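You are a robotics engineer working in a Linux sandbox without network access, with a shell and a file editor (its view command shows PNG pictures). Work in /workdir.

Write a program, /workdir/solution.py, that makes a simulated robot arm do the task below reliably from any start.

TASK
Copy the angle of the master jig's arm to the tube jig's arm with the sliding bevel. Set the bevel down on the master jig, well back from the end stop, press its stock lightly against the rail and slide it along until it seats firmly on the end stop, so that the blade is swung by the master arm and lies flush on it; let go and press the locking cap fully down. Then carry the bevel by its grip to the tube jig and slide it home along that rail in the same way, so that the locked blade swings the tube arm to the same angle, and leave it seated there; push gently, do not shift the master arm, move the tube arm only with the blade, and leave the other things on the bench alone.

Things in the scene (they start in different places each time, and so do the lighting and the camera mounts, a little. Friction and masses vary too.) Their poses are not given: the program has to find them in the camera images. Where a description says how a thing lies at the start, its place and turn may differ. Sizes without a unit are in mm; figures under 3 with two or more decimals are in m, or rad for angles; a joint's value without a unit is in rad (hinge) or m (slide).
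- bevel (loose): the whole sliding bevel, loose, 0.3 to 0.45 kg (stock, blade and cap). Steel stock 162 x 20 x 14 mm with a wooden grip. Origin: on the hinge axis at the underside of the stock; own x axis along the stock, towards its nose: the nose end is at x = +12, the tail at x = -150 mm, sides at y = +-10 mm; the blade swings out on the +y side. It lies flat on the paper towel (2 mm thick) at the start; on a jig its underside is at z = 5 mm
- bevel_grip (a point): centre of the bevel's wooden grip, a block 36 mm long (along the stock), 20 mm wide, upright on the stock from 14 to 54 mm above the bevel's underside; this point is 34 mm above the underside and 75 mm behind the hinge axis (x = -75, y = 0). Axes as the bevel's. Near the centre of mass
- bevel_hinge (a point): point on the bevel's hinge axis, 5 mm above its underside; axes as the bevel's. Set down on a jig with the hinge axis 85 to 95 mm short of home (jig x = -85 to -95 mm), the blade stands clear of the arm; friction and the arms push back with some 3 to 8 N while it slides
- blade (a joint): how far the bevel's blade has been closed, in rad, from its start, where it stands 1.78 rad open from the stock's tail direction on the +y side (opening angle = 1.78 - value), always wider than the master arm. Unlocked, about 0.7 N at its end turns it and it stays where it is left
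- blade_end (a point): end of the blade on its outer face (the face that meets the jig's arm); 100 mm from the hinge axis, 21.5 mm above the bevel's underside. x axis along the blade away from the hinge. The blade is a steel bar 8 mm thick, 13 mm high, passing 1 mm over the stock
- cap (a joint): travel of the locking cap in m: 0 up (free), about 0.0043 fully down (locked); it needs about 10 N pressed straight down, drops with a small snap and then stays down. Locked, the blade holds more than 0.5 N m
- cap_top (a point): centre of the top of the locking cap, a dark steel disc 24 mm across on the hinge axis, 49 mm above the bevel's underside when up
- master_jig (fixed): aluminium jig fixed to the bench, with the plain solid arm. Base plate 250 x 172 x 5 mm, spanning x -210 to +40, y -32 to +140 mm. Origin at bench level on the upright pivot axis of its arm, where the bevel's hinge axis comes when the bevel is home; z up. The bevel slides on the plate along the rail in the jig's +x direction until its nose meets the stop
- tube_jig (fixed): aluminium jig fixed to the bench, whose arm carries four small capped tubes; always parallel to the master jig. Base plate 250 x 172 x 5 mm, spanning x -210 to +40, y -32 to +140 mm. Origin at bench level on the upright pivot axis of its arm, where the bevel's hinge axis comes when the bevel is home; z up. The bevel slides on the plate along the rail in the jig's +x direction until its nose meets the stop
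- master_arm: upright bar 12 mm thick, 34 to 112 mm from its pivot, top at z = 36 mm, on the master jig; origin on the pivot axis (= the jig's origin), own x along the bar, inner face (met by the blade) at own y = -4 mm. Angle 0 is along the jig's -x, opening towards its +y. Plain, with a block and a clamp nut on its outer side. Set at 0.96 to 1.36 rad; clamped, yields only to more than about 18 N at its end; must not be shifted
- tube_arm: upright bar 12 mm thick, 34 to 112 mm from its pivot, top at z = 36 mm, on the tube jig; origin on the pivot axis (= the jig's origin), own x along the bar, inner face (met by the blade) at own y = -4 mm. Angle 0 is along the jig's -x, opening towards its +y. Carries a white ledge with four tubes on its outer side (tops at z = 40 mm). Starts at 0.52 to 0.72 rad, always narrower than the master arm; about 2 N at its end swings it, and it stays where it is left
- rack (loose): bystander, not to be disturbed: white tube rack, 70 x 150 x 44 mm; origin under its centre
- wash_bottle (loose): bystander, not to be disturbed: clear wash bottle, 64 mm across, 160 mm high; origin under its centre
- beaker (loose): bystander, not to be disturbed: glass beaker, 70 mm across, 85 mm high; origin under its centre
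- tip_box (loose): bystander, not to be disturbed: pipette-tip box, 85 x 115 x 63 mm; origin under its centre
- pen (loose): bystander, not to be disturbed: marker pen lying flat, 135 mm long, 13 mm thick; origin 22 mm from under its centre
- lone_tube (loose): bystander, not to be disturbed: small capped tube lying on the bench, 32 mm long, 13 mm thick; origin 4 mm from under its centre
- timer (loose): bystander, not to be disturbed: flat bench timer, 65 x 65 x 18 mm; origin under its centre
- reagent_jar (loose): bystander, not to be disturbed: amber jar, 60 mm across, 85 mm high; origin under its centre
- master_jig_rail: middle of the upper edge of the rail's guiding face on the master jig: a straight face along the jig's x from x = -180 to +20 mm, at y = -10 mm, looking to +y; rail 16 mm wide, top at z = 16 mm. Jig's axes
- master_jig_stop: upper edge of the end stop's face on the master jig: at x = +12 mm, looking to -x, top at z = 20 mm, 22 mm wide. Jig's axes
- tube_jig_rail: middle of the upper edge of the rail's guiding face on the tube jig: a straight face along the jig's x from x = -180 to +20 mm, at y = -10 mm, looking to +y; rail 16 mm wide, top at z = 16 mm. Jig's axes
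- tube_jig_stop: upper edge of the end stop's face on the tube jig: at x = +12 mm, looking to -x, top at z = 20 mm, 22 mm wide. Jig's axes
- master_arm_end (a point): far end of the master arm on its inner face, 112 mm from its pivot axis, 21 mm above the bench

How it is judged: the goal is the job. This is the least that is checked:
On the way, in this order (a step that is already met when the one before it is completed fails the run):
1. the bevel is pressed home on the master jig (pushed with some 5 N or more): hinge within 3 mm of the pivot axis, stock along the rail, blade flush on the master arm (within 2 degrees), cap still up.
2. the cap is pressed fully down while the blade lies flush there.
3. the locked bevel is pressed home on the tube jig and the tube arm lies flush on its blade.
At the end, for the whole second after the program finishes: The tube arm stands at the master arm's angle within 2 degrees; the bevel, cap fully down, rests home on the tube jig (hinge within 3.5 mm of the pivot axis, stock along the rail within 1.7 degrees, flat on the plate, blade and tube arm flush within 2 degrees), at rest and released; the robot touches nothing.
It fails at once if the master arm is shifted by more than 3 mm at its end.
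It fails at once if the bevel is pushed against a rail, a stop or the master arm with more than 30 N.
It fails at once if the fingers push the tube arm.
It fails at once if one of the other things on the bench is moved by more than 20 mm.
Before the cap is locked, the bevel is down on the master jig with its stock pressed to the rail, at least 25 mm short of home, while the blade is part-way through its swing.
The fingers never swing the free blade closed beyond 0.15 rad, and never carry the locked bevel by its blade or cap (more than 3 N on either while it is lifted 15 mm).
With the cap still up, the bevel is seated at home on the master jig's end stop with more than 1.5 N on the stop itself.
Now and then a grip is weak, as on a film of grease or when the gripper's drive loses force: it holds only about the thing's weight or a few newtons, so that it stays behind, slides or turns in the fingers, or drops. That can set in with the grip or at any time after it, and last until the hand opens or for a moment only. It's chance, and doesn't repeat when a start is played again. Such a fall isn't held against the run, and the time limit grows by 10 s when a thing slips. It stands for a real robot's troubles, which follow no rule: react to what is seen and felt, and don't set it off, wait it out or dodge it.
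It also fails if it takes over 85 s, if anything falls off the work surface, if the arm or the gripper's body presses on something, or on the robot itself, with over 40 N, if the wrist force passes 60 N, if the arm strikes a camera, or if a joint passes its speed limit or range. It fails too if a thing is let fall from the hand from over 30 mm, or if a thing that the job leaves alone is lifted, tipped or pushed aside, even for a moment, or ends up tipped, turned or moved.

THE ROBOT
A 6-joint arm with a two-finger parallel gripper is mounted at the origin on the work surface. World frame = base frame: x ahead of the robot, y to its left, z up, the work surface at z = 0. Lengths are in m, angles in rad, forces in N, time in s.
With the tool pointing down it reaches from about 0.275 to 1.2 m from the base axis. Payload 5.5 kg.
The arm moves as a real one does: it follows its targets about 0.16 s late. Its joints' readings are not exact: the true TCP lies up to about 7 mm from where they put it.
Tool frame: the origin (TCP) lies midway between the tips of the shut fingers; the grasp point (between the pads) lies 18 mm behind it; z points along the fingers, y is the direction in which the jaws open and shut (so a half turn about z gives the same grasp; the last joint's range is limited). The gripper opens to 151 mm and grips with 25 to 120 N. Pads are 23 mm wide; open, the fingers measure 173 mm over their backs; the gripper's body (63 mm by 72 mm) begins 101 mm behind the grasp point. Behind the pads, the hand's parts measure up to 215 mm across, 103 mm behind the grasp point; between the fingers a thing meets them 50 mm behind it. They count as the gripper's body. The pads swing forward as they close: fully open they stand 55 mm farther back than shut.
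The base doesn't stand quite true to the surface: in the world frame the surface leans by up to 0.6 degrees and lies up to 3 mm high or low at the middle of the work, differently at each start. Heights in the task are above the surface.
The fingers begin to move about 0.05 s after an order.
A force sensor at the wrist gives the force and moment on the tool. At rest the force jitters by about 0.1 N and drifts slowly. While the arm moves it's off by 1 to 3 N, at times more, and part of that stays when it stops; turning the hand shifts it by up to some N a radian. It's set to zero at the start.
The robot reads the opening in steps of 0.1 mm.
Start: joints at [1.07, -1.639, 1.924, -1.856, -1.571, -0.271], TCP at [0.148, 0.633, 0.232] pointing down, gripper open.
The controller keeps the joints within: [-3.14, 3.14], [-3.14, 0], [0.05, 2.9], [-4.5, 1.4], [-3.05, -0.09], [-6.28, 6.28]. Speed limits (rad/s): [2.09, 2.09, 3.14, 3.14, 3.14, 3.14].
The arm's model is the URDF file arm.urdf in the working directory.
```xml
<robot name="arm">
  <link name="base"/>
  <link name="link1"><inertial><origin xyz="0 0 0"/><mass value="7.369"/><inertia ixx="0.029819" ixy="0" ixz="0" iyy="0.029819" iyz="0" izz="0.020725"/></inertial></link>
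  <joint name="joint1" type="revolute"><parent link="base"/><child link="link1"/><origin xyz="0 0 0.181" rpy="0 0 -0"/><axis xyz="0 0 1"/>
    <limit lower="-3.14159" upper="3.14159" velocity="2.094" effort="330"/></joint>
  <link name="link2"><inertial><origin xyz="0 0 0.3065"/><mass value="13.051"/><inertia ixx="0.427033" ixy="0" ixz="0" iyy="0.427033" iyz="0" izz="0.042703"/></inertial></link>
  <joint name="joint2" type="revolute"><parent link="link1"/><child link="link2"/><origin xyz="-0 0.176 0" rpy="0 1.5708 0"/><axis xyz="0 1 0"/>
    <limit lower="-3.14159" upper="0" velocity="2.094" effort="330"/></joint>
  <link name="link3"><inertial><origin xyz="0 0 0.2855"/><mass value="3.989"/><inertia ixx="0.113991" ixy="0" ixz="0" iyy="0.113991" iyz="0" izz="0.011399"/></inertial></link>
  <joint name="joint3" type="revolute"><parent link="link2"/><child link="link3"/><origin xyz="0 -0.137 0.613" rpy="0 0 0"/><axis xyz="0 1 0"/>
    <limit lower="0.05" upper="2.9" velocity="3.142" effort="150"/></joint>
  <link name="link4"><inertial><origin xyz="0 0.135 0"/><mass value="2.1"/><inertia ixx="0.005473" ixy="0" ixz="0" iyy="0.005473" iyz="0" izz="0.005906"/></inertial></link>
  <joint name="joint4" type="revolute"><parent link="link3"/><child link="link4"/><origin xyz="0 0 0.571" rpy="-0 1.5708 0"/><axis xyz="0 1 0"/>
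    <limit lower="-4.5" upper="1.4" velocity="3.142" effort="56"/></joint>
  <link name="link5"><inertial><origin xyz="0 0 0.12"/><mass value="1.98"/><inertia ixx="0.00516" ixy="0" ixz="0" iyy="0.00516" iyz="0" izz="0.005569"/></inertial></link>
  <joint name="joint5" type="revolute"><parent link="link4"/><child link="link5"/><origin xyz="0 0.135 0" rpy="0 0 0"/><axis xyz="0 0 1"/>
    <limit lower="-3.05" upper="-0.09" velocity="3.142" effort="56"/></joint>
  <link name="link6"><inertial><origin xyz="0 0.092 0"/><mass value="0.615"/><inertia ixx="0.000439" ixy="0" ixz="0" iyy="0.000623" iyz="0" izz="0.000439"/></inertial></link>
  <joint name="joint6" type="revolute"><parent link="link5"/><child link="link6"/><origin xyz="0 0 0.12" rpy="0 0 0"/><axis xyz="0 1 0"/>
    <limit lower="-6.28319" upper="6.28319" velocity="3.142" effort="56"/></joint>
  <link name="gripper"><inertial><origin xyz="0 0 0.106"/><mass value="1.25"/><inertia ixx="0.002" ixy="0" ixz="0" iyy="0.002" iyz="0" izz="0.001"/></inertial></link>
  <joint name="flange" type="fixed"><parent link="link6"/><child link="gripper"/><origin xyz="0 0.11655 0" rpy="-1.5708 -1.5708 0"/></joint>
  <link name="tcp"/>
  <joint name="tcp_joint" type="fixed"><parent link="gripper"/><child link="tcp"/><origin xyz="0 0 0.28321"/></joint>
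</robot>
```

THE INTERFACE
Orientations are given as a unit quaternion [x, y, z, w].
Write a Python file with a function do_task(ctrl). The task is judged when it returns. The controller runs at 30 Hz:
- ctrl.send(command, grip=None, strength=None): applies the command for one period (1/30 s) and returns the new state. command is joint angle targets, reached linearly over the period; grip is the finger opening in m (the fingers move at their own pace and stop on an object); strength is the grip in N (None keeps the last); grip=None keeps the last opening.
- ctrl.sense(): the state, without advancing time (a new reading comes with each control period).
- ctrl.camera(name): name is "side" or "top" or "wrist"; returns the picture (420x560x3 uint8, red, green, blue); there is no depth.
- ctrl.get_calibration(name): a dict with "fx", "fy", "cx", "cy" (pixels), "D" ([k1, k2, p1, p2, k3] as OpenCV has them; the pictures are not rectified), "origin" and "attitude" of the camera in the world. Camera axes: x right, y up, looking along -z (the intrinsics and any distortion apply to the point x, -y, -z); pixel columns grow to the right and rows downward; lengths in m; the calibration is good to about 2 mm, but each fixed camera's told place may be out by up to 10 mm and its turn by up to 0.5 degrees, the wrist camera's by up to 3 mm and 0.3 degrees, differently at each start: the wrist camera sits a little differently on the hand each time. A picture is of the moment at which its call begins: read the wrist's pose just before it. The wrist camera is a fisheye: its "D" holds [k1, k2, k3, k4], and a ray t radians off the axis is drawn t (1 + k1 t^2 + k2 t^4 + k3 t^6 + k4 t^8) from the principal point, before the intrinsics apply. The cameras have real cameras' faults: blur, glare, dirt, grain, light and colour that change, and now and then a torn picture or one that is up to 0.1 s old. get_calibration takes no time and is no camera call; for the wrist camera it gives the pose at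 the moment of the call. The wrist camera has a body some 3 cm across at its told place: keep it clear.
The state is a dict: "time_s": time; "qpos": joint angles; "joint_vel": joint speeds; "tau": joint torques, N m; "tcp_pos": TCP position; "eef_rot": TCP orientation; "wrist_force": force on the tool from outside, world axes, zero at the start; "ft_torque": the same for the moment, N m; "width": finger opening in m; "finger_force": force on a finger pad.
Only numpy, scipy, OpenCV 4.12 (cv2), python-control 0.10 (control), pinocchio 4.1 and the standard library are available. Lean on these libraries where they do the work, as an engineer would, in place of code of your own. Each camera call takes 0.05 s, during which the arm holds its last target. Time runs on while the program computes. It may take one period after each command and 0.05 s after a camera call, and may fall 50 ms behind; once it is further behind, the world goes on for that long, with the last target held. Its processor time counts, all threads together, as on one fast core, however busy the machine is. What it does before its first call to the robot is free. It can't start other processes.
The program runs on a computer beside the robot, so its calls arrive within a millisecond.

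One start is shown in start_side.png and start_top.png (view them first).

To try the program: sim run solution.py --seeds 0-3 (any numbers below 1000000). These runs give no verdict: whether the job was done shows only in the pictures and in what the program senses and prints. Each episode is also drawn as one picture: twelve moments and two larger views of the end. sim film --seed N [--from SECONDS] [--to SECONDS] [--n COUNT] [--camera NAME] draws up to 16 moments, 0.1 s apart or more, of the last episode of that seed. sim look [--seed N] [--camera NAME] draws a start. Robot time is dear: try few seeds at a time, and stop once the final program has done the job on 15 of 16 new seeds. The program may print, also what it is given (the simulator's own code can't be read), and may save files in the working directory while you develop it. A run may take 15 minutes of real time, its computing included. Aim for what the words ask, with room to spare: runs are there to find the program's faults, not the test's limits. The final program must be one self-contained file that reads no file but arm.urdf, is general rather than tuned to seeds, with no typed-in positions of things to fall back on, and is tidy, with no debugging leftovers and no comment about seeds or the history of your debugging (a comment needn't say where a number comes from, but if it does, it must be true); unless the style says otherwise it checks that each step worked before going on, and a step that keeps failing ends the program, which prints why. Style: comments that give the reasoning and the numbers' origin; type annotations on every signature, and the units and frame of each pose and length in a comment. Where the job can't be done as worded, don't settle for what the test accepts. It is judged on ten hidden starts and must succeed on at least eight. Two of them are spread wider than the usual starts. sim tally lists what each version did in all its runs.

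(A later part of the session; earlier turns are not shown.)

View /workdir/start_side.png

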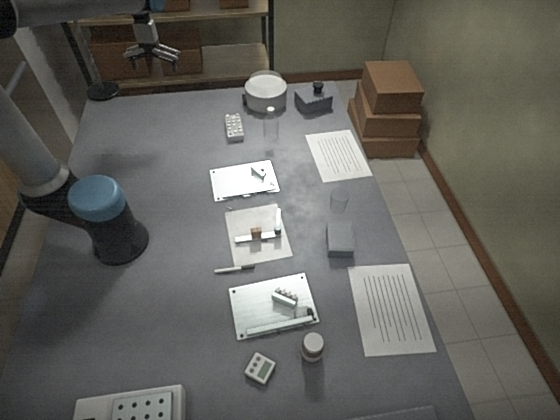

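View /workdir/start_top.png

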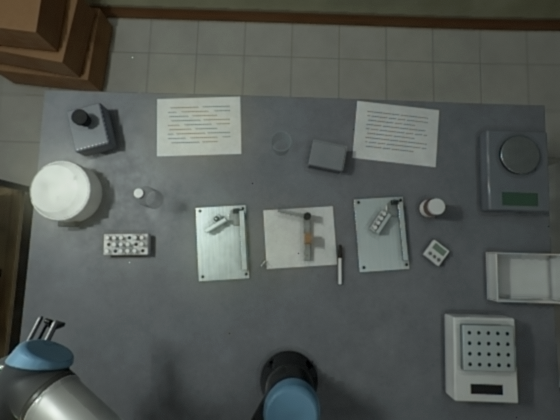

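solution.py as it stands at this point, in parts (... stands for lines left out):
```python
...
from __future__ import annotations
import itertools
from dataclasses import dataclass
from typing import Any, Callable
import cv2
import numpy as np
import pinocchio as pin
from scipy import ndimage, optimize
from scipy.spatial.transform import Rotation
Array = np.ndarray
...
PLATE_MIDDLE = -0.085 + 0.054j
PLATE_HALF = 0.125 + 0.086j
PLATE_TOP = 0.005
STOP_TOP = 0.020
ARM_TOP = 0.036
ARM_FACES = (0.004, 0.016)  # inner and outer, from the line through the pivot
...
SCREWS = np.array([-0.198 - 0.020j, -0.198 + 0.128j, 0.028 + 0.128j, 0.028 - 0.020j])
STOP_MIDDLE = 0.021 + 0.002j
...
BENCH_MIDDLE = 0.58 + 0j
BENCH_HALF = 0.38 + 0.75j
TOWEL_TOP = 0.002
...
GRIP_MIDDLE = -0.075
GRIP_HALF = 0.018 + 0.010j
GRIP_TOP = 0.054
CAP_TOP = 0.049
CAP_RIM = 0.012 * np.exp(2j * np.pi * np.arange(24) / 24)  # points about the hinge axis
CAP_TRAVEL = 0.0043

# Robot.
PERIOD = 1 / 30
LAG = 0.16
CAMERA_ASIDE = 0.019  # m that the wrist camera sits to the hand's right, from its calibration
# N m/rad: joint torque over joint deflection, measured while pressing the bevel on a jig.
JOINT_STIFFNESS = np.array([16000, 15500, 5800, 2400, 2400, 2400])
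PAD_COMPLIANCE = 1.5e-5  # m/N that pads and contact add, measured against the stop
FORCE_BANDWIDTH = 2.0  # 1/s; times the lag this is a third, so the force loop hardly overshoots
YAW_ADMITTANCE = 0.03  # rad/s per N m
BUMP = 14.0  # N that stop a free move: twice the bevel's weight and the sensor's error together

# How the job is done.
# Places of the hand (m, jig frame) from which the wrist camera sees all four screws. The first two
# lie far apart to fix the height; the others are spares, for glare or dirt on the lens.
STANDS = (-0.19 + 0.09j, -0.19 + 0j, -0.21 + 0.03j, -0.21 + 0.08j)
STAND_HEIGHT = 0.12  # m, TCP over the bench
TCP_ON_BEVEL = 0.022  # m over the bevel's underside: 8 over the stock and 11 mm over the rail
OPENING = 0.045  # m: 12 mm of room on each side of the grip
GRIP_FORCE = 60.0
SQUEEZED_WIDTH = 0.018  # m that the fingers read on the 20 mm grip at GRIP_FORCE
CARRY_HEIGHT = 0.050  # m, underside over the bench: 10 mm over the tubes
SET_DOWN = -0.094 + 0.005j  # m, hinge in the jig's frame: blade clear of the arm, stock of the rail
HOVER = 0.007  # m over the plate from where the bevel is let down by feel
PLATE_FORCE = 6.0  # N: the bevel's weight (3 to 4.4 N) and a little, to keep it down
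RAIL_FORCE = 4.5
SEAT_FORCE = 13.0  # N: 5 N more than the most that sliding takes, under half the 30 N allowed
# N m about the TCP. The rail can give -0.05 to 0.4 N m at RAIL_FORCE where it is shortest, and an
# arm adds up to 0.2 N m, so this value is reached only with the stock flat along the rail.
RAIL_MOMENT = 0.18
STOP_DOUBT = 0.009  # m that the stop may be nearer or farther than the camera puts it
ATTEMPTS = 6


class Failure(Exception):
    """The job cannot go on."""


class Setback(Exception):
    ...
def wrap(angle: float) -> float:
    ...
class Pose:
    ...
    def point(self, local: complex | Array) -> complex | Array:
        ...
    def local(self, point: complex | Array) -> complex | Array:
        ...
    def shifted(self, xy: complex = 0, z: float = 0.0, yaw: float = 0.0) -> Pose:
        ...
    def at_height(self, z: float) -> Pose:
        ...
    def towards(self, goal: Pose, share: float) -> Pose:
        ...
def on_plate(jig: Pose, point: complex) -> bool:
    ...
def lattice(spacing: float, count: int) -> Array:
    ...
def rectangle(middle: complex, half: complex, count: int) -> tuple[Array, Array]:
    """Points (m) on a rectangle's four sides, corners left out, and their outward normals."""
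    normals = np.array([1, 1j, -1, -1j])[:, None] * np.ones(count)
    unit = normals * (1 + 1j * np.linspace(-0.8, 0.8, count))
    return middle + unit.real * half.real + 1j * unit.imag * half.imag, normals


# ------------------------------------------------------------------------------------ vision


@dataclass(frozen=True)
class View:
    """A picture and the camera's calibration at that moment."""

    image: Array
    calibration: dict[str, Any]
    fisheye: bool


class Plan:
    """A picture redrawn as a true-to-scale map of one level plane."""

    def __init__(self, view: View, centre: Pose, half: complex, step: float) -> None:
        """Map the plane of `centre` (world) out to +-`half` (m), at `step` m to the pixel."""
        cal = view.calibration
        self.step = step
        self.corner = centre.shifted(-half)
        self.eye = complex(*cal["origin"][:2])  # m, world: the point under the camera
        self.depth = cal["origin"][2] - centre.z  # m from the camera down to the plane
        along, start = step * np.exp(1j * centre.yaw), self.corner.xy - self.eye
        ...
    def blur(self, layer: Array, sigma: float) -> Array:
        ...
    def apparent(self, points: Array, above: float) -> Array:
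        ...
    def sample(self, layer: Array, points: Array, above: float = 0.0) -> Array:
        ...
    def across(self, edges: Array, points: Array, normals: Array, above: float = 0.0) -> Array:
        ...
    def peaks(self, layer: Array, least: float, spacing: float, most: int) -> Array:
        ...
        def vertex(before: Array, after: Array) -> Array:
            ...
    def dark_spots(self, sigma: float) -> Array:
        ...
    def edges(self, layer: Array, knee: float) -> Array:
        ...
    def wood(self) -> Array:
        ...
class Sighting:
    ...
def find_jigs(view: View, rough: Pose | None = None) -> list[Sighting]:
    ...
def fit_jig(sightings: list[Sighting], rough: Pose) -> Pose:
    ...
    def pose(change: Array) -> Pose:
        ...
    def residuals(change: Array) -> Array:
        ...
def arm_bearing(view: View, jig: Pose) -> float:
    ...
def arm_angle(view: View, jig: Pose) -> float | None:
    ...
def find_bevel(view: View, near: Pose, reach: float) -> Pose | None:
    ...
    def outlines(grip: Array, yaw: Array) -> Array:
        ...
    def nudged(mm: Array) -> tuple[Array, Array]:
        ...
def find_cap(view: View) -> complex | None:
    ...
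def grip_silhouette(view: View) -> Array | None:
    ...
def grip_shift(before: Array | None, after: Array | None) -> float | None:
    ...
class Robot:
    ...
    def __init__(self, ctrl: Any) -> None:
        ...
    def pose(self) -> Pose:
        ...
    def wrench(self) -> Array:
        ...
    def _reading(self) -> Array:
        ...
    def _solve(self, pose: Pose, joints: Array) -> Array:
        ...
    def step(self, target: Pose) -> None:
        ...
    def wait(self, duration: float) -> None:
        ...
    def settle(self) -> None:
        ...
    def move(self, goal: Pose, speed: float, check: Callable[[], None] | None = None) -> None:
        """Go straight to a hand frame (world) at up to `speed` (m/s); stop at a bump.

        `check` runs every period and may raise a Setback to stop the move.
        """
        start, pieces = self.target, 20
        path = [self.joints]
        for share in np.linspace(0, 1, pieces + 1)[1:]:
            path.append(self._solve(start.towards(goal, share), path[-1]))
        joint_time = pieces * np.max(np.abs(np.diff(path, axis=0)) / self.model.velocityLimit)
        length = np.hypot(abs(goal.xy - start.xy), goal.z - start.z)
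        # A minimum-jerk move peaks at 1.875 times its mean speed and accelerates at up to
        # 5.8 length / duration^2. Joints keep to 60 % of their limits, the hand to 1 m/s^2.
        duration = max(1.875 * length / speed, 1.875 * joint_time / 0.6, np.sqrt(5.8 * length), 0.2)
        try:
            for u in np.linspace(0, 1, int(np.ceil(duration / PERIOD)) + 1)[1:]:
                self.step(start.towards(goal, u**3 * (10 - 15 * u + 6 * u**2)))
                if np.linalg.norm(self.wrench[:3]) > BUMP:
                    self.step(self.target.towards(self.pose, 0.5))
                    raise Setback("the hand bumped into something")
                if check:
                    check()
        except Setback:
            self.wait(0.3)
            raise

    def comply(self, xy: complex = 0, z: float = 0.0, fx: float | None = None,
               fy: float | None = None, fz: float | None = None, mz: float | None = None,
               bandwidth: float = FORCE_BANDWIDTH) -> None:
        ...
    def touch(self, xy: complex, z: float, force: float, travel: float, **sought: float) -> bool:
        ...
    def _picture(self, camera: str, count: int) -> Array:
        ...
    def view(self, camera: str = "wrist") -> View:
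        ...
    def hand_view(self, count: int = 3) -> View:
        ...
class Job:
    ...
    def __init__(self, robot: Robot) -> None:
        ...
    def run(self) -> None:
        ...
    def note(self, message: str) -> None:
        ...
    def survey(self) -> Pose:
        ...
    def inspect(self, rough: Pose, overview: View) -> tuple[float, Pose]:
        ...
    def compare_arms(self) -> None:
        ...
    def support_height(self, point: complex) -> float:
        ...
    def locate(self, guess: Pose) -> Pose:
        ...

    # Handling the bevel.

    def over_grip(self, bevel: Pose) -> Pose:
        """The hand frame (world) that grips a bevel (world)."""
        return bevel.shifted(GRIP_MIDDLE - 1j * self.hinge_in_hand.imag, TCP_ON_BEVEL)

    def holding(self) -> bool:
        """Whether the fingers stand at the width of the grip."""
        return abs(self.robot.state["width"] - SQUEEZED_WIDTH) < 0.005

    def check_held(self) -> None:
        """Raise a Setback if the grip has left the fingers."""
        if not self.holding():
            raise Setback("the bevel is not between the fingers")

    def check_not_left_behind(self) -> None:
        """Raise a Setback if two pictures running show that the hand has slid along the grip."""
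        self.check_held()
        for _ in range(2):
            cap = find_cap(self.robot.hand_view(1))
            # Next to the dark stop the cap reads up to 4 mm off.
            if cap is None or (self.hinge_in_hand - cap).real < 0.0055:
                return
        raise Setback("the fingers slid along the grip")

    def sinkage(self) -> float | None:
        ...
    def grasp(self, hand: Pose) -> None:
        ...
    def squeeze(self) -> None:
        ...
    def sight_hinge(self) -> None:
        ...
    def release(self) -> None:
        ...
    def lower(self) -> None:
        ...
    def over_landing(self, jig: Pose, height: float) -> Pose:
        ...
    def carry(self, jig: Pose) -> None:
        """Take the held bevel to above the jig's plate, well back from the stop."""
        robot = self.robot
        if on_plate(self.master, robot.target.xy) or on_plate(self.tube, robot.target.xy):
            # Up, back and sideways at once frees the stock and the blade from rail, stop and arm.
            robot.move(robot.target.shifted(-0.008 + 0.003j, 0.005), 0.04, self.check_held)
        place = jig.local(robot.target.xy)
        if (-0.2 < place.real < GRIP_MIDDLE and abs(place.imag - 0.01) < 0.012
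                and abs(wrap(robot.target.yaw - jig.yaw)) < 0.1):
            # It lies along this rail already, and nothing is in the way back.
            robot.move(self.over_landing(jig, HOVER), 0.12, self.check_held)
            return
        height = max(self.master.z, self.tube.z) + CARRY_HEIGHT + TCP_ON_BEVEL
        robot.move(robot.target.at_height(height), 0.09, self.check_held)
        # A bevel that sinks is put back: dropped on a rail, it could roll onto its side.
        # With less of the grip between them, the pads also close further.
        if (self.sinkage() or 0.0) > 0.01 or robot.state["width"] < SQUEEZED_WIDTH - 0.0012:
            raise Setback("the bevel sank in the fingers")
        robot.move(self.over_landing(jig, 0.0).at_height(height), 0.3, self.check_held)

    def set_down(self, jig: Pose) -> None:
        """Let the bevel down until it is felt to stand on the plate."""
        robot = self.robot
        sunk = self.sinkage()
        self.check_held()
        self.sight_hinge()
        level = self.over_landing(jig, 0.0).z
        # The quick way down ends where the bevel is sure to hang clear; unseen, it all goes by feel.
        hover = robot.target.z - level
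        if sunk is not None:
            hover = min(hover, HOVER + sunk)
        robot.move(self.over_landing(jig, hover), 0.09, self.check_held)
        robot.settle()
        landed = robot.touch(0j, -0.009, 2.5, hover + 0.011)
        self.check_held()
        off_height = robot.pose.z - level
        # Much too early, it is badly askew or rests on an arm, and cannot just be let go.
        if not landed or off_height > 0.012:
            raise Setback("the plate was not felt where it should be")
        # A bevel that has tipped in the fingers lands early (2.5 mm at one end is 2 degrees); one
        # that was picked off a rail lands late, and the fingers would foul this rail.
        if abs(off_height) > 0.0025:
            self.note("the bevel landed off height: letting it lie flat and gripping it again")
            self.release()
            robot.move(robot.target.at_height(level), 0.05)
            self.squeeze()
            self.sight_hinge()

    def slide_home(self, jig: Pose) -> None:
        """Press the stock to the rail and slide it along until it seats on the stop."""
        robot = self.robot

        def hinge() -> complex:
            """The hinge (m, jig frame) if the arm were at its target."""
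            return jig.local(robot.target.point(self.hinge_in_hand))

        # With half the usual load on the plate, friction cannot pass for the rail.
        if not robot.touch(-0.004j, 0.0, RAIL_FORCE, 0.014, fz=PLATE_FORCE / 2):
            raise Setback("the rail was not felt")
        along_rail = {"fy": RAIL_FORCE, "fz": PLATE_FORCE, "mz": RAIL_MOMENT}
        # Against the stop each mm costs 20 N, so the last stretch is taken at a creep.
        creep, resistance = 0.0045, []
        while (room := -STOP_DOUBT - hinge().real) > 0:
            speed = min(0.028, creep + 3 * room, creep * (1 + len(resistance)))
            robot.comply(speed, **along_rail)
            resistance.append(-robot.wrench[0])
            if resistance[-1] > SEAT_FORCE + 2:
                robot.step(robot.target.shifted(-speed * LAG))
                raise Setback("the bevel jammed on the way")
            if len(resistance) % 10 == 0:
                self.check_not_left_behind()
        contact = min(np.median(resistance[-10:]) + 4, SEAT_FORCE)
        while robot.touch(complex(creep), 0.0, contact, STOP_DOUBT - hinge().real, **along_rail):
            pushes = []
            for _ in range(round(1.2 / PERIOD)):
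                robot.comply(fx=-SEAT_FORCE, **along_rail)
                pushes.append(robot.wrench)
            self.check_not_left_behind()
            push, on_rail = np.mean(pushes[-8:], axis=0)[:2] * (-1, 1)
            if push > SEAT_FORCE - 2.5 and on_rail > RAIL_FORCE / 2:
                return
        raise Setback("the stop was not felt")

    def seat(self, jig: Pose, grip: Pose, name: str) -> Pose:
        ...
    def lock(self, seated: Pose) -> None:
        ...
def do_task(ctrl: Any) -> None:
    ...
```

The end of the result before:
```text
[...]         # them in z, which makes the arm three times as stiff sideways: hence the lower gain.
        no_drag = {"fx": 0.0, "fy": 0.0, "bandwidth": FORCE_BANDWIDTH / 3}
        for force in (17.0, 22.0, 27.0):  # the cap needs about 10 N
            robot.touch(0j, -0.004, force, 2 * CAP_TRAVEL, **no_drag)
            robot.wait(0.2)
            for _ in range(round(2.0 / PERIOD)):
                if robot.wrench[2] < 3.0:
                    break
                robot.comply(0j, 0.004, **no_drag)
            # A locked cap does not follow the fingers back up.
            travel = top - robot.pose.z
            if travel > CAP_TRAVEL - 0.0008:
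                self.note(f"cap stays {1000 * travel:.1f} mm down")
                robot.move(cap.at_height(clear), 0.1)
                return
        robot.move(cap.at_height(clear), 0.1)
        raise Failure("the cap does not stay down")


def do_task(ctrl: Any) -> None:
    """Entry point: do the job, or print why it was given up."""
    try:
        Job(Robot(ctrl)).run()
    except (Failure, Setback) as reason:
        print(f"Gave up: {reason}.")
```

```bash
cd /workdir; python - <<'E'
exec(open('ed.py').read())
rep('''    def check_not_left_behind(''','''    def check_well_held(self) -> None:
        """Also if it has sunk far: with less of the grip between them, the pads close further."""
        self.check_held()
        if self.robot.state["width"] < SQUEEZED_WIDTH - 0.0012:
            raise Setback("the bevel sank in the fingers")

    def check_not_left_behind(''')
rep('"""Also if it has sunk far: with less of the grip between them, the pads close further."""','"""Raise a Setback also if the pads have closed further, as they do on the grip\'s top."""')
between('''    def holding(self)''','''    def check_held''','')
rep("if not self.holding():",'if abs(self.robot.state["width"] - SQUEEZED_WIDTH) > 0.005:')
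rep('''        # With less of the grip between them, the pads also close further.
        if (self.sinkage() or 0.0) > 0.01 or robot.state["width"] < SQUEEZED_WIDTH - 0.0012:
''','''        self.check_well_held()
        if (self.sinkage() or 0.0) > 0.01:
''')
rep("robot.move(self.over_landing(jig, hover), 0.09, self.check_held)","robot.move(self.over_landing(jig, hover), 0.09, self.check_well_held)")
rep("# The quick way down ends where the bevel is sure to hang clear; unseen, it all goes by feel.","# The quick way down ends where the bevel is seen to hang clear; unseen, all goes by feel.")
rep('''        while robot.touch(complex(creep), 0.0, contact, STOP_DOUBT - hinge().real, **along_rail):
''','''        for _ in range(3):  # a sticky spot gives way, and the creep goes on
            if not robot.touch(creep + 0j, 0.0, contact, STOP_DOUBT - hinge().real, **along_rail):
                break
''')
rep('raise Setback("the stop was not felt")','raise Setback("the bevel did not seat firmly on the stop")')
rep('''                    self.step(self.target.towards(self.pose, 0.5))
''','''                    for _ in range(8):  # taking the target back to the arm unloads the contact
                        self.step(self.target.towards(self.pose, 0.4))
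''')
rep("# N that stop a free move: twice the bevel's weight and the sensor's error together","# N that stop a free move: about twice the bevel's weight plus the sensor's error")
rep('''    """A picture redrawn as a true-to-scale map of one level plane."""
''','''    """A picture redrawn as a true-to-scale map of one level plane.

    For a view calibrated in the hand frame, read "hand frame" for "world" here.
    """
''')
rep("PERIOD = 1 / 30\nLAG = 0.16\n","PERIOD = 1 / 30  # s\nLAG = 0.16  # s that the arm is behind its target\n")
rep("GRIP_FORCE = 60.0\n","GRIP_FORCE = 60.0  # N: mid-range, ample for the push on the stop\n")
rep("RAIL_FORCE = 4.5\n","RAIL_FORCE = 4.5  # N: light, yet above the sensor's error on the move\n")
rep("ATTEMPTS = 6\n","ATTEMPTS = 6  # tries at a step before the job is given up\n")
save()
E
grep -v '#DBG' dev.py > solution.py; awk 'length>100{print FNR": "length}' solution.py; sed -n 315,600p solution.py; sim run solution.py --seeds 1000-1007
```

```text
    return pose(optimize.least_squares(residuals, start, loss="soft_l1").x)


def arm_bearing(view: View, jig: Pose) -> float:
    """Mean bearing (rad, as the arm's angle) of all that stands on the jig's plate."""
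    plan = Plan(view, jig.shifted(-0.04 + 0.06j, ARM_TOP), 0.09 + 0.08j, 0.001)
    angles = np.linspace(0.45, 1.7, 60)
    points = jig.point(-np.exp(-1j * angles)[:, None] * np.linspace(0.05, 0.11, 30))
    weights = (np.abs(plan.sample(plan.edges(plan.grey, 40), points)) ** 2).mean(axis=1)
    return float(np.average(angles, weights=weights))


def arm_angle(view: View, jig: Pose) -> float | None:
    """The angle (rad) of the jig's arm, whose top shows as a bright band; None if washed out."""
    plan = Plan(view, jig.shifted(-0.04 + 0.06j, ARM_TOP), 0.09 + 0.08j, 0.001)
    edges = plan.edges(plan.grey, 40)
    angles = np.linspace(0.45, 1.5, 211)
    along = -np.exp(1j * (jig.yaw - angles))[:, None]
    line, outward = jig.xy + along * np.linspace(0.04, 0.106, 30), -1j * along
    inner, outer = (plan.across(edges, line + face * outward, outward) for face in ARM_FACES)
    band = inner - outer
    return float(angles[band.argmax()]) if band.max() > 0.7 else None


def find_bevel(view: View, near: Pose, reach: float) -> Pose | None:
    """The bevel (world) if its grip is within `reach` (m) of `near`, lying at near's height.

    Fits the outlines of the wooden grip and of the dark cap, 75 mm apart. A fingertip can look
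    like the cap, so turns far from near's are marked down.
    """
    plan = Plan(view, near.shifted(z=GRIP_TOP), (reach + 0.1) * (1 + 1j),
                0.001 if reach < 0.15 else 0.002)
    wood = plan.wood()
    blobs = plan.peaks(plan.blur(wood, 0.007) - plan.blur(wood, 0.02), 0.01, 0.015, 20)
    blobs = blobs[np.abs(blobs - near.xy) < reach][:3]
    if not blobs.size:
        return None
    wood_edges, grey_edges = plan.edges(wood, 10), plan.edges(plan.grey, 30)
    rim, normals = (part.ravel() for part in rectangle(0, GRIP_HALF, 6))

    def outlines(grip: Array, yaw: Array) -> Array:
        grip, turn = grip[:, None], np.exp(1j * yaw)[:, None]
        cap = grip - GRIP_MIDDLE * turn + CAP_RIM
        return np.array([-plan.across(wood_edges, grip + turn * rim, turn * normals),
                         plan.across(grey_edges, cap, np.sign(CAP_RIM), CAP_TOP - GRIP_TOP)])

    grips, yaws = (grid.ravel() for grid in np.meshgrid(blobs[:, None] + lattice(0.002, 3),
                                                        np.radians(np.arange(-180, 180, 2.5))))
    best = [np.argmax(outlines(grips, yaws).sum(axis=0) + 0.2 * np.cos(yaws - near.yaw))]

    def nudged(mm: Array) -> tuple[Array, Array]:
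        """The best grid pose with the grip moved by mm[:2] and the cap swung by mm[2]."""
        return grips[best] + complex(*mm[:2]) / 1000, yaws[best] - mm[2] / 1000 / GRIP_MIDDLE

    fit = optimize.minimize(lambda mm: -outlines(*nudged(mm)).sum(), np.zeros(3),
                            method="Nelder-Mead",
                            options={"initial_simplex": np.eye(4, 3), "xatol": 0.1, "fatol": 1e-3})
    grip, yaw = nudged(fit.x)
    wood_fit, cap_fit = outlines(grip, yaw)[:, 0]
    if wood_fit < 0.12 or cap_fit < 0.25:
        return None
    return Pose(grip[0], near.z, float(yaw[0])).shifted(-GRIP_MIDDLE)


def find_cap(view: View) -> complex | None:
    """The held bevel's cap (m, hand frame) in a view calibrated in that frame; None if not seen.

    It is sought from 25 mm behind its usual place, where a slip takes it, to 10 mm ahead.
    """
    usual = Pose(complex(-GRIP_MIDDLE), CAP_TOP - TCP_ON_BEVEL, 0.0)
    plan = Plan(view, usual, 0.04 + 0.025j, 0.001)
    places = usual.point(0.0005 * (np.arange(-50, 21)[:, None] + 1j * np.arange(-18, 19)).ravel())
    fit = plan.across(plan.edges(plan.grey, 30), places[:, None] + CAP_RIM, np.sign(CAP_RIM))
    return complex(places[fit.argmax()]) if fit.max() > 0.25 else None


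def grip_silhouette(view: View) -> Array | None:
    """The held grip, 1 mm to the pixel, from a view calibrated in the hand frame; None in glare."""
    wood = Plan(view, Pose(0.005 + 0j, GRIP_TOP - TCP_ON_BEVEL, 0.0), 0.055 + 0.038j, 0.001).wood()
    tint = float(np.percentile(wood, 95))
    # Clipped, it does not change as light and shade play on the grip's faces.
    return np.clip(wood / tint, 0.25, 0.5) if tint > 0.03 else None


def grip_shift(before: Array | None, after: Array | None) -> float | None:
    """How far (m, up to 20 mm) the grip moved between two silhouettes; None if it is unclear."""
    if before is None or after is None:
        return None
    match = cv2.matchTemplate(after, before[20:-20, 20:-20], cv2.TM_CCOEFF_NORMED)
    _, likeness, _, (x, y) = cv2.minMaxLoc(match)
    return 0.001 * float(np.hypot(x - 20, y - 20)) if likeness > 0.7 else None


# ------------------------------------------------------------------------------------- robot


class Robot:
    """Cartesian moves, force control and pictures, with the hand pointing down."""

    def __init__(self, ctrl: Any) -> None:
        self.model = pin.buildModelFromUrdf("arm.urdf")
        self.data = self.model.createData()
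        self.tcp = self.model.getFrameId("tcp")
        self.ctrl = ctrl
        self.state = ctrl.sense()
        self.joints = np.array(self.state["qpos"])
        self.target = self.pose  # hand frame as last ordered (world)
        self.opening: float | None = None  # m, as last ordered
        self.bias = np.zeros(4)  # force (world axes) and moment about z that count as none
        # The wrist camera's calibration in the hand frame, where it holds while the arm moves.
        seen, unturn = ctrl.get_calibration("wrist"), Rotation.from_euler("z", -self.target.yaw)
        self.camera_on_hand = {
            **seen, "origin": unturn.apply(seen["origin"] - self.state["tcp_pos"]),
            "attitude": (unturn * Rotation.from_quat(seen["attitude"])).as_quat()}

    @property
    def pose(self) -> Pose:
        """The hand frame (world) by the joints' readings."""
        x, y, z = self.state["tcp_pos"]
        x_axis = Rotation.from_quat(self.state["eef_rot"]).apply([1, 0, 0])
        return Pose(complex(x, y), z, float(np.arctan2(x_axis[1], x_axis[0])))

    @property
    def wrench(self) -> Array:
        """Force on the hand (hand frame) and moment about its z, since the last tare."""
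        fx, fy, fz, mz = self._reading() - self.bias
        level = complex(fx, fy) * np.exp(-1j * self.target.yaw)
        return np.array([level.real, level.imag, fz, mz])

    def _reading(self) -> Array:
        return np.r_[self.state["wrist_force"], self.state["ft_torque"][2]]

    def _solve(self, pose: Pose, joints: Array) -> Array:
        """Joint angles for a hand frame (world), by Newton's method from nearby `joints`."""
        goal = pin.SE3(pin.rpy.rpyToMatrix(np.pi, 0, pose.yaw),
                       np.array([pose.xy.real, pose.xy.imag, pose.z]))
        for _ in range(10):
            pin.framesForwardKinematics(self.model, self.data, joints)
            error = pin.log6(self.data.oMf[self.tcp].actInv(goal)).vector
            if np.linalg.norm(error) < 1e-6:
                if np.all((joints > self.model.lowerPositionLimit)
                          & (joints < self.model.upperPositionLimit)):
                    return joints
                break
            jacobian = pin.computeFrameJacobian(self.model, self.data, joints, self.tcp)
            joints = joints + np.linalg.solve(jacobian, error)
        raise Failure(f"the arm cannot reach x = {pose.xy.real:.3f}, y = {pose.xy.imag:.3f} m")

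    def step(self, target: Pose) -> None:
        """Order a hand frame (world) for one period."""
        self.joints, self.target = self._solve(target, self.joints), target
        self.state = self.ctrl.send(self.joints, self.opening, GRIP_FORCE)

    def wait(self, duration: float) -> None:
        """Hold the target."""
        for _ in range(round(duration / PERIOD)):
            self.step(self.target)

    def settle(self) -> None:
        """Let the arm catch up with its target, then take the wrist's reading as zero."""
        self.wait(LAG + 0.04)
        readings = []
        for _ in range(4):
            self.step(self.target)
            readings.append(self._reading())
        self.bias = np.mean(readings, axis=0)

    def move(self, goal: Pose, speed: float, check: Callable[[], None] | None = None) -> None:
        """Go straight to a hand frame (world) at up to `speed` (m/s); stop at a bump.

        `check` runs every period and may raise a Setback to stop the move.
        """
        start, pieces = self.target, 20
        path = [self.joints]
        for share in np.linspace(0, 1, pieces + 1)[1:]:
            path.append(self._solve(start.towards(goal, share), path[-1]))
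        joint_time = pieces * np.max(np.abs(np.diff(path, axis=0)) / self.model.velocityLimit)
        length = np.hypot(abs(goal.xy - start.xy), goal.z - start.z)
        # A minimum-jerk move peaks at 1.875 times its mean speed and accelerates at up to
        # 5.8 length / duration^2. Joints keep to 60 % of their limits, the hand to 1 m/s^2.
        duration = max(1.875 * length / speed, 1.875 * joint_time / 0.6, np.sqrt(5.8 * length), 0.2)
        try:
            for u in np.linspace(0, 1, int(np.ceil(duration / PERIOD)) + 1)[1:]:
                self.step(start.towards(goal, u**3 * (10 - 15 * u + 6 * u**2)))
                if np.linalg.norm(self.wrench[:3]) > BUMP:
                    for _ in range(8):  # taking the target back to the arm unloads the contact
                        self.step(self.target.towards(self.pose, 0.4))
                    raise Setback("the hand bumped into something")
                if check:
                    check()
        except Setback:
            self.wait(0.3)
            raise

    def comply(self, xy: complex = 0, z: float = 0.0, fx: float | None = None,
               fy: float | None = None, fz: float | None = None, mz: float | None = None,
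               bandwidth: float = FORCE_BANDWIDTH) -> None:
        """One period at a velocity (m/s), while the axes given a force or moment seek it.

        All in the hand frame. The joints' give couples the axes (pushing ahead also bears down), so
        force errors are turned into motion through the arm's whole compliance matrix.
        """
        jacobian = np.diag([1, -1, -1]) @ pin.computeFrameJacobian(
            self.model, self.data, self.joints, self.tcp)[:3]
        compliance = jacobian / JOINT_STIFFNESS @ jacobian.T + PAD_COMPLIANCE * np.eye(3)
        wanted = np.array([fx, fy, fz, mz], dtype=float)
        error = np.nan_to_num(self.wrench - wanted)
        vx, vy, vz = bandwidth * (compliance @ error[:3]) * ~np.isnan(wanted[:3])
        self.step(self.target.shifted((xy + complex(vx, vy)) * PERIOD, (z + vz) * PERIOD,
                                      YAW_ADMITTANCE * error[3] * PERIOD))

    def touch(self, xy: complex, z: float, force: float, travel: float, **sought: float) -> bool:
        """Creep at a velocity (m/s, hand frame) until `force` resists, for at most `travel` (m)."""
        velocity = np.array([xy.real, xy.imag, z])
        speed = np.linalg.norm(velocity)
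        for _ in range(round(travel / speed / PERIOD)):
            self.comply(xy, z, **sought)
            if -self.wrench[:3] @ velocity / speed > force:
                # The target is LAG ahead of the arm: taking that back keeps the overshoot small.
                self.step(self.target.shifted(-xy * LAG, -z * LAG))
                return True
        return False

    def _picture(self, camera: str, count: int) -> Array:
        """The median of an odd count of pictures; three are enough to drop a torn one."""
        return np.sort([self.ctrl.camera(camera) for _ in range(count)], axis=0)[count // 2]

    def view(self, camera: str = "wrist") -> View:
        """A view calibrated in the world. The arm must stand still."""
        calibration = self.ctrl.get_calibration(camera)
        return View(self._picture(camera, 3), calibration, camera == "wrist")

    def hand_view(self, count: int = 3) -> View:
        """A wrist view calibrated in the hand frame, for what is held. The arm may be moving."""
        return View(self._picture("wrist", count), self.camera_on_hand, True)


# --------------------------------------------------------------------------------------- job


class Job:
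    """The steps of the job, and what has been learnt about the scene on the way."""

    def __init__(self, robot: Robot) -> None:
        self.robot = robot
        self.master: Pose  # world
        self.tube: Pose  # world
        self.master_angle: float | None = None  # rad, by a fixed camera
        self.gripped: Array | None = None  # the grip's silhouette when the fingers last closed
        # The hinge in the hand frame (m) as the wrist camera sees it when the bevel is held. The
        # jigs are seen with the same camera, so its mounting error cancels in placing the bevel.
        self.hinge_in_hand = complex(-GRIP_MIDDLE)

    def run(self) -> None:
        """Do the whole job."""
        bevel = self.locate(self.survey())
        seated = self.seat(self.master, self.over_grip(bevel), "master jig")
        self.lock(seated)
        seated = self.seat(self.tube, seated, "tube jig")
        self.robot.move(seated.shifted(z=0.06), 0.2)
        self.compare_arms()

    def note(self, message: str) -> None:
        """Print a line of progress."""
        print(f"{self.robot.state['time_s']:5.1f} s  {message}")

    # Looking.

    def survey(self) -> Pose:
        """Find both jigs and tell them apart; return a rough pose of the bevel (world)."""
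        robot = self.robot
        for camera in ("top", "side", "top"):
            overview = robot.view(camera)
            jigs = [sighting.jig for sighting in find_jigs(overview)]
            pairs = [pair for pair in itertools.combinations(jigs, 2)
                     if abs(wrap(pair[0].yaw - pair[1].yaw)) < 0.05]
            if pairs:
                break
        else:
            raise Failure("the fixed cameras do not show two parallel jigs")
        rough = sorted(pairs[0], key=lambda jig: abs(jig.xy - robot.target.xy))

        # The hand comes in over the 160 mm wash bottle and goes down only above a plate.
        robot.opening = OPENING
        robot.move(rough[0].shifted(STANDS[0], 0.21), 0.5)
        # The master arm is the wider one, by 0.24 rad at least.
seed 1000: ran (56.18 s)
  peaks (forces smoothed over 0.04 s; joint_speed as a share of its limit): {'wrist_N': 19.91, 'joint_speed': 0.57}
  printed:
     27.1 s  bevel seated on the master jig
     32.5 s  cap stays 4.6 mm down
     52.7 s  bevel seated on the tube jig
     54.7 s  done; the master arm reads 58.2 degrees, the tube arm 57.3
seed 1001: ran (57.08 s)
  peaks (forces smoothed over 0.04 s; joint_speed as a share of its limit): {'wrist_N': 20.38, 'joint_speed': 0.51}
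  printed:
     27.8 s  bevel seated on the master jig
     33.0 s  cap stays 4.6 mm down
     53.6 s  bevel seated on the tube jig
     55.6 s  done; the master arm reads 55.0 degrees, the tube arm 55.9
seed 1002: ran (57.15 s)
  peaks (forces smoothed over 0.04 s; joint_speed as a share of its limit): {'wrist_N': 20.2, 'joint_speed': 0.56}
  printed:
     27.4 s  bevel seated on the master jig
     33.0 s  cap stays 4.6 mm down
     53.7 s  bevel seated on the tube jig
     55.7 s  done; the pictures are too washed out to compare the arms' angles
seed 1003: ran (56.28 s)
  peaks (forces smoothed over 0.04 s; joint_speed as a share of its limit): {'wrist_N': 20.29, 'joint_speed': 0.58}
  printed:
     26.9 s  bevel seated on the master jig
     32.3 s  cap stays 4.7 mm down
     52.8 s  bevel seated on the tube jig
     54.8 s  done; the master arm reads 58.2 degrees, the tube arm 58.4
seed 1004: ran (79.12 s, 0.05 s of it while the program computed)
  peaks (forces smoothed over 0.04 s; joint_speed as a share of its limit): {'wrist_N': 20.61, 'joint_speed': 0.58}
  printed:
     18.4 s  the bevel landed off height: letting it lie flat and gripping it again
     31.6 s  the bevel did not seat firmly on the stop (attempt 1 for the master jig)
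     49.9 s  bevel seated on the master jig
     55.5 s  cap stays 4.7 mm down
     75.7 s  bevel seated on the tube jig
     77.7 s  done; the pictures are too washed out to compare the arms' angles
seed 1005: ran (56.95 s, 0.13 s of it while the program computed)
  peaks (forces smoothed over 0.04 s; joint_speed as a share of its limit): {'wrist_N': 21.59, 'joint_speed': 0.55}
  printed:
     27.6 s  bevel seated on the master jig
     33.3 s  cap stays 4.7 mm down
     53.5 s  bevel seated on the tube jig
     55.5 s  done; the master arm reads 59.9 degrees, the tube arm 59.9
seed 1006: ran (57.28 s, 0.07 s of it while the program computed)
  peaks (forces smoothed over 0.04 s; joint_speed as a share of its limit): {'wrist_N': 20.75, 'joint_speed': 0.51}
  printed:
     28.8 s  bevel seated on the master jig
     33.8 s  cap stays 4.6 mm down
     53.8 s  bevel seated on the tube jig
     55.8 s  done; the pictures are too washed out to compare the arms' angles
seed 1007: ran (55.92 s)
  peaks (forces smoothed over 0.04 s; joint_speed as a share of its limit): {'wrist_N': 20.75, 'joint_speed': 0.58}
  printed:
     27.3 s  bevel seated on the master jig
     32.5 s  cap stays 4.7 mm down
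     52.5 s  bevel seated on the tube jig
     54.5 s  done; the master arm reads 60.4 degrees, the tube arm 59.0
seed 1000 drawn, picture: /workdir/pics/film_55_1000.png
seed 1001 drawn, picture: /workdir/pics/film_55_1001.png
seed 1002 drawn, picture: /workdir/pics/film_55_1002.png
seed 1003 drawn, picture: /workdir/pics/film_55_1003.png
seed 1004 drawn, picture: /workdir/pics/film_55_1004.png
seed 1005 drawn, picture: /workdir/pics/film_55_1005.png
seed 1006 drawn, picture: /workdir/pics/film_55_1006.png
seed 1007 drawn, picture: /workdir/pics/film_55_1007.png
8 run
```

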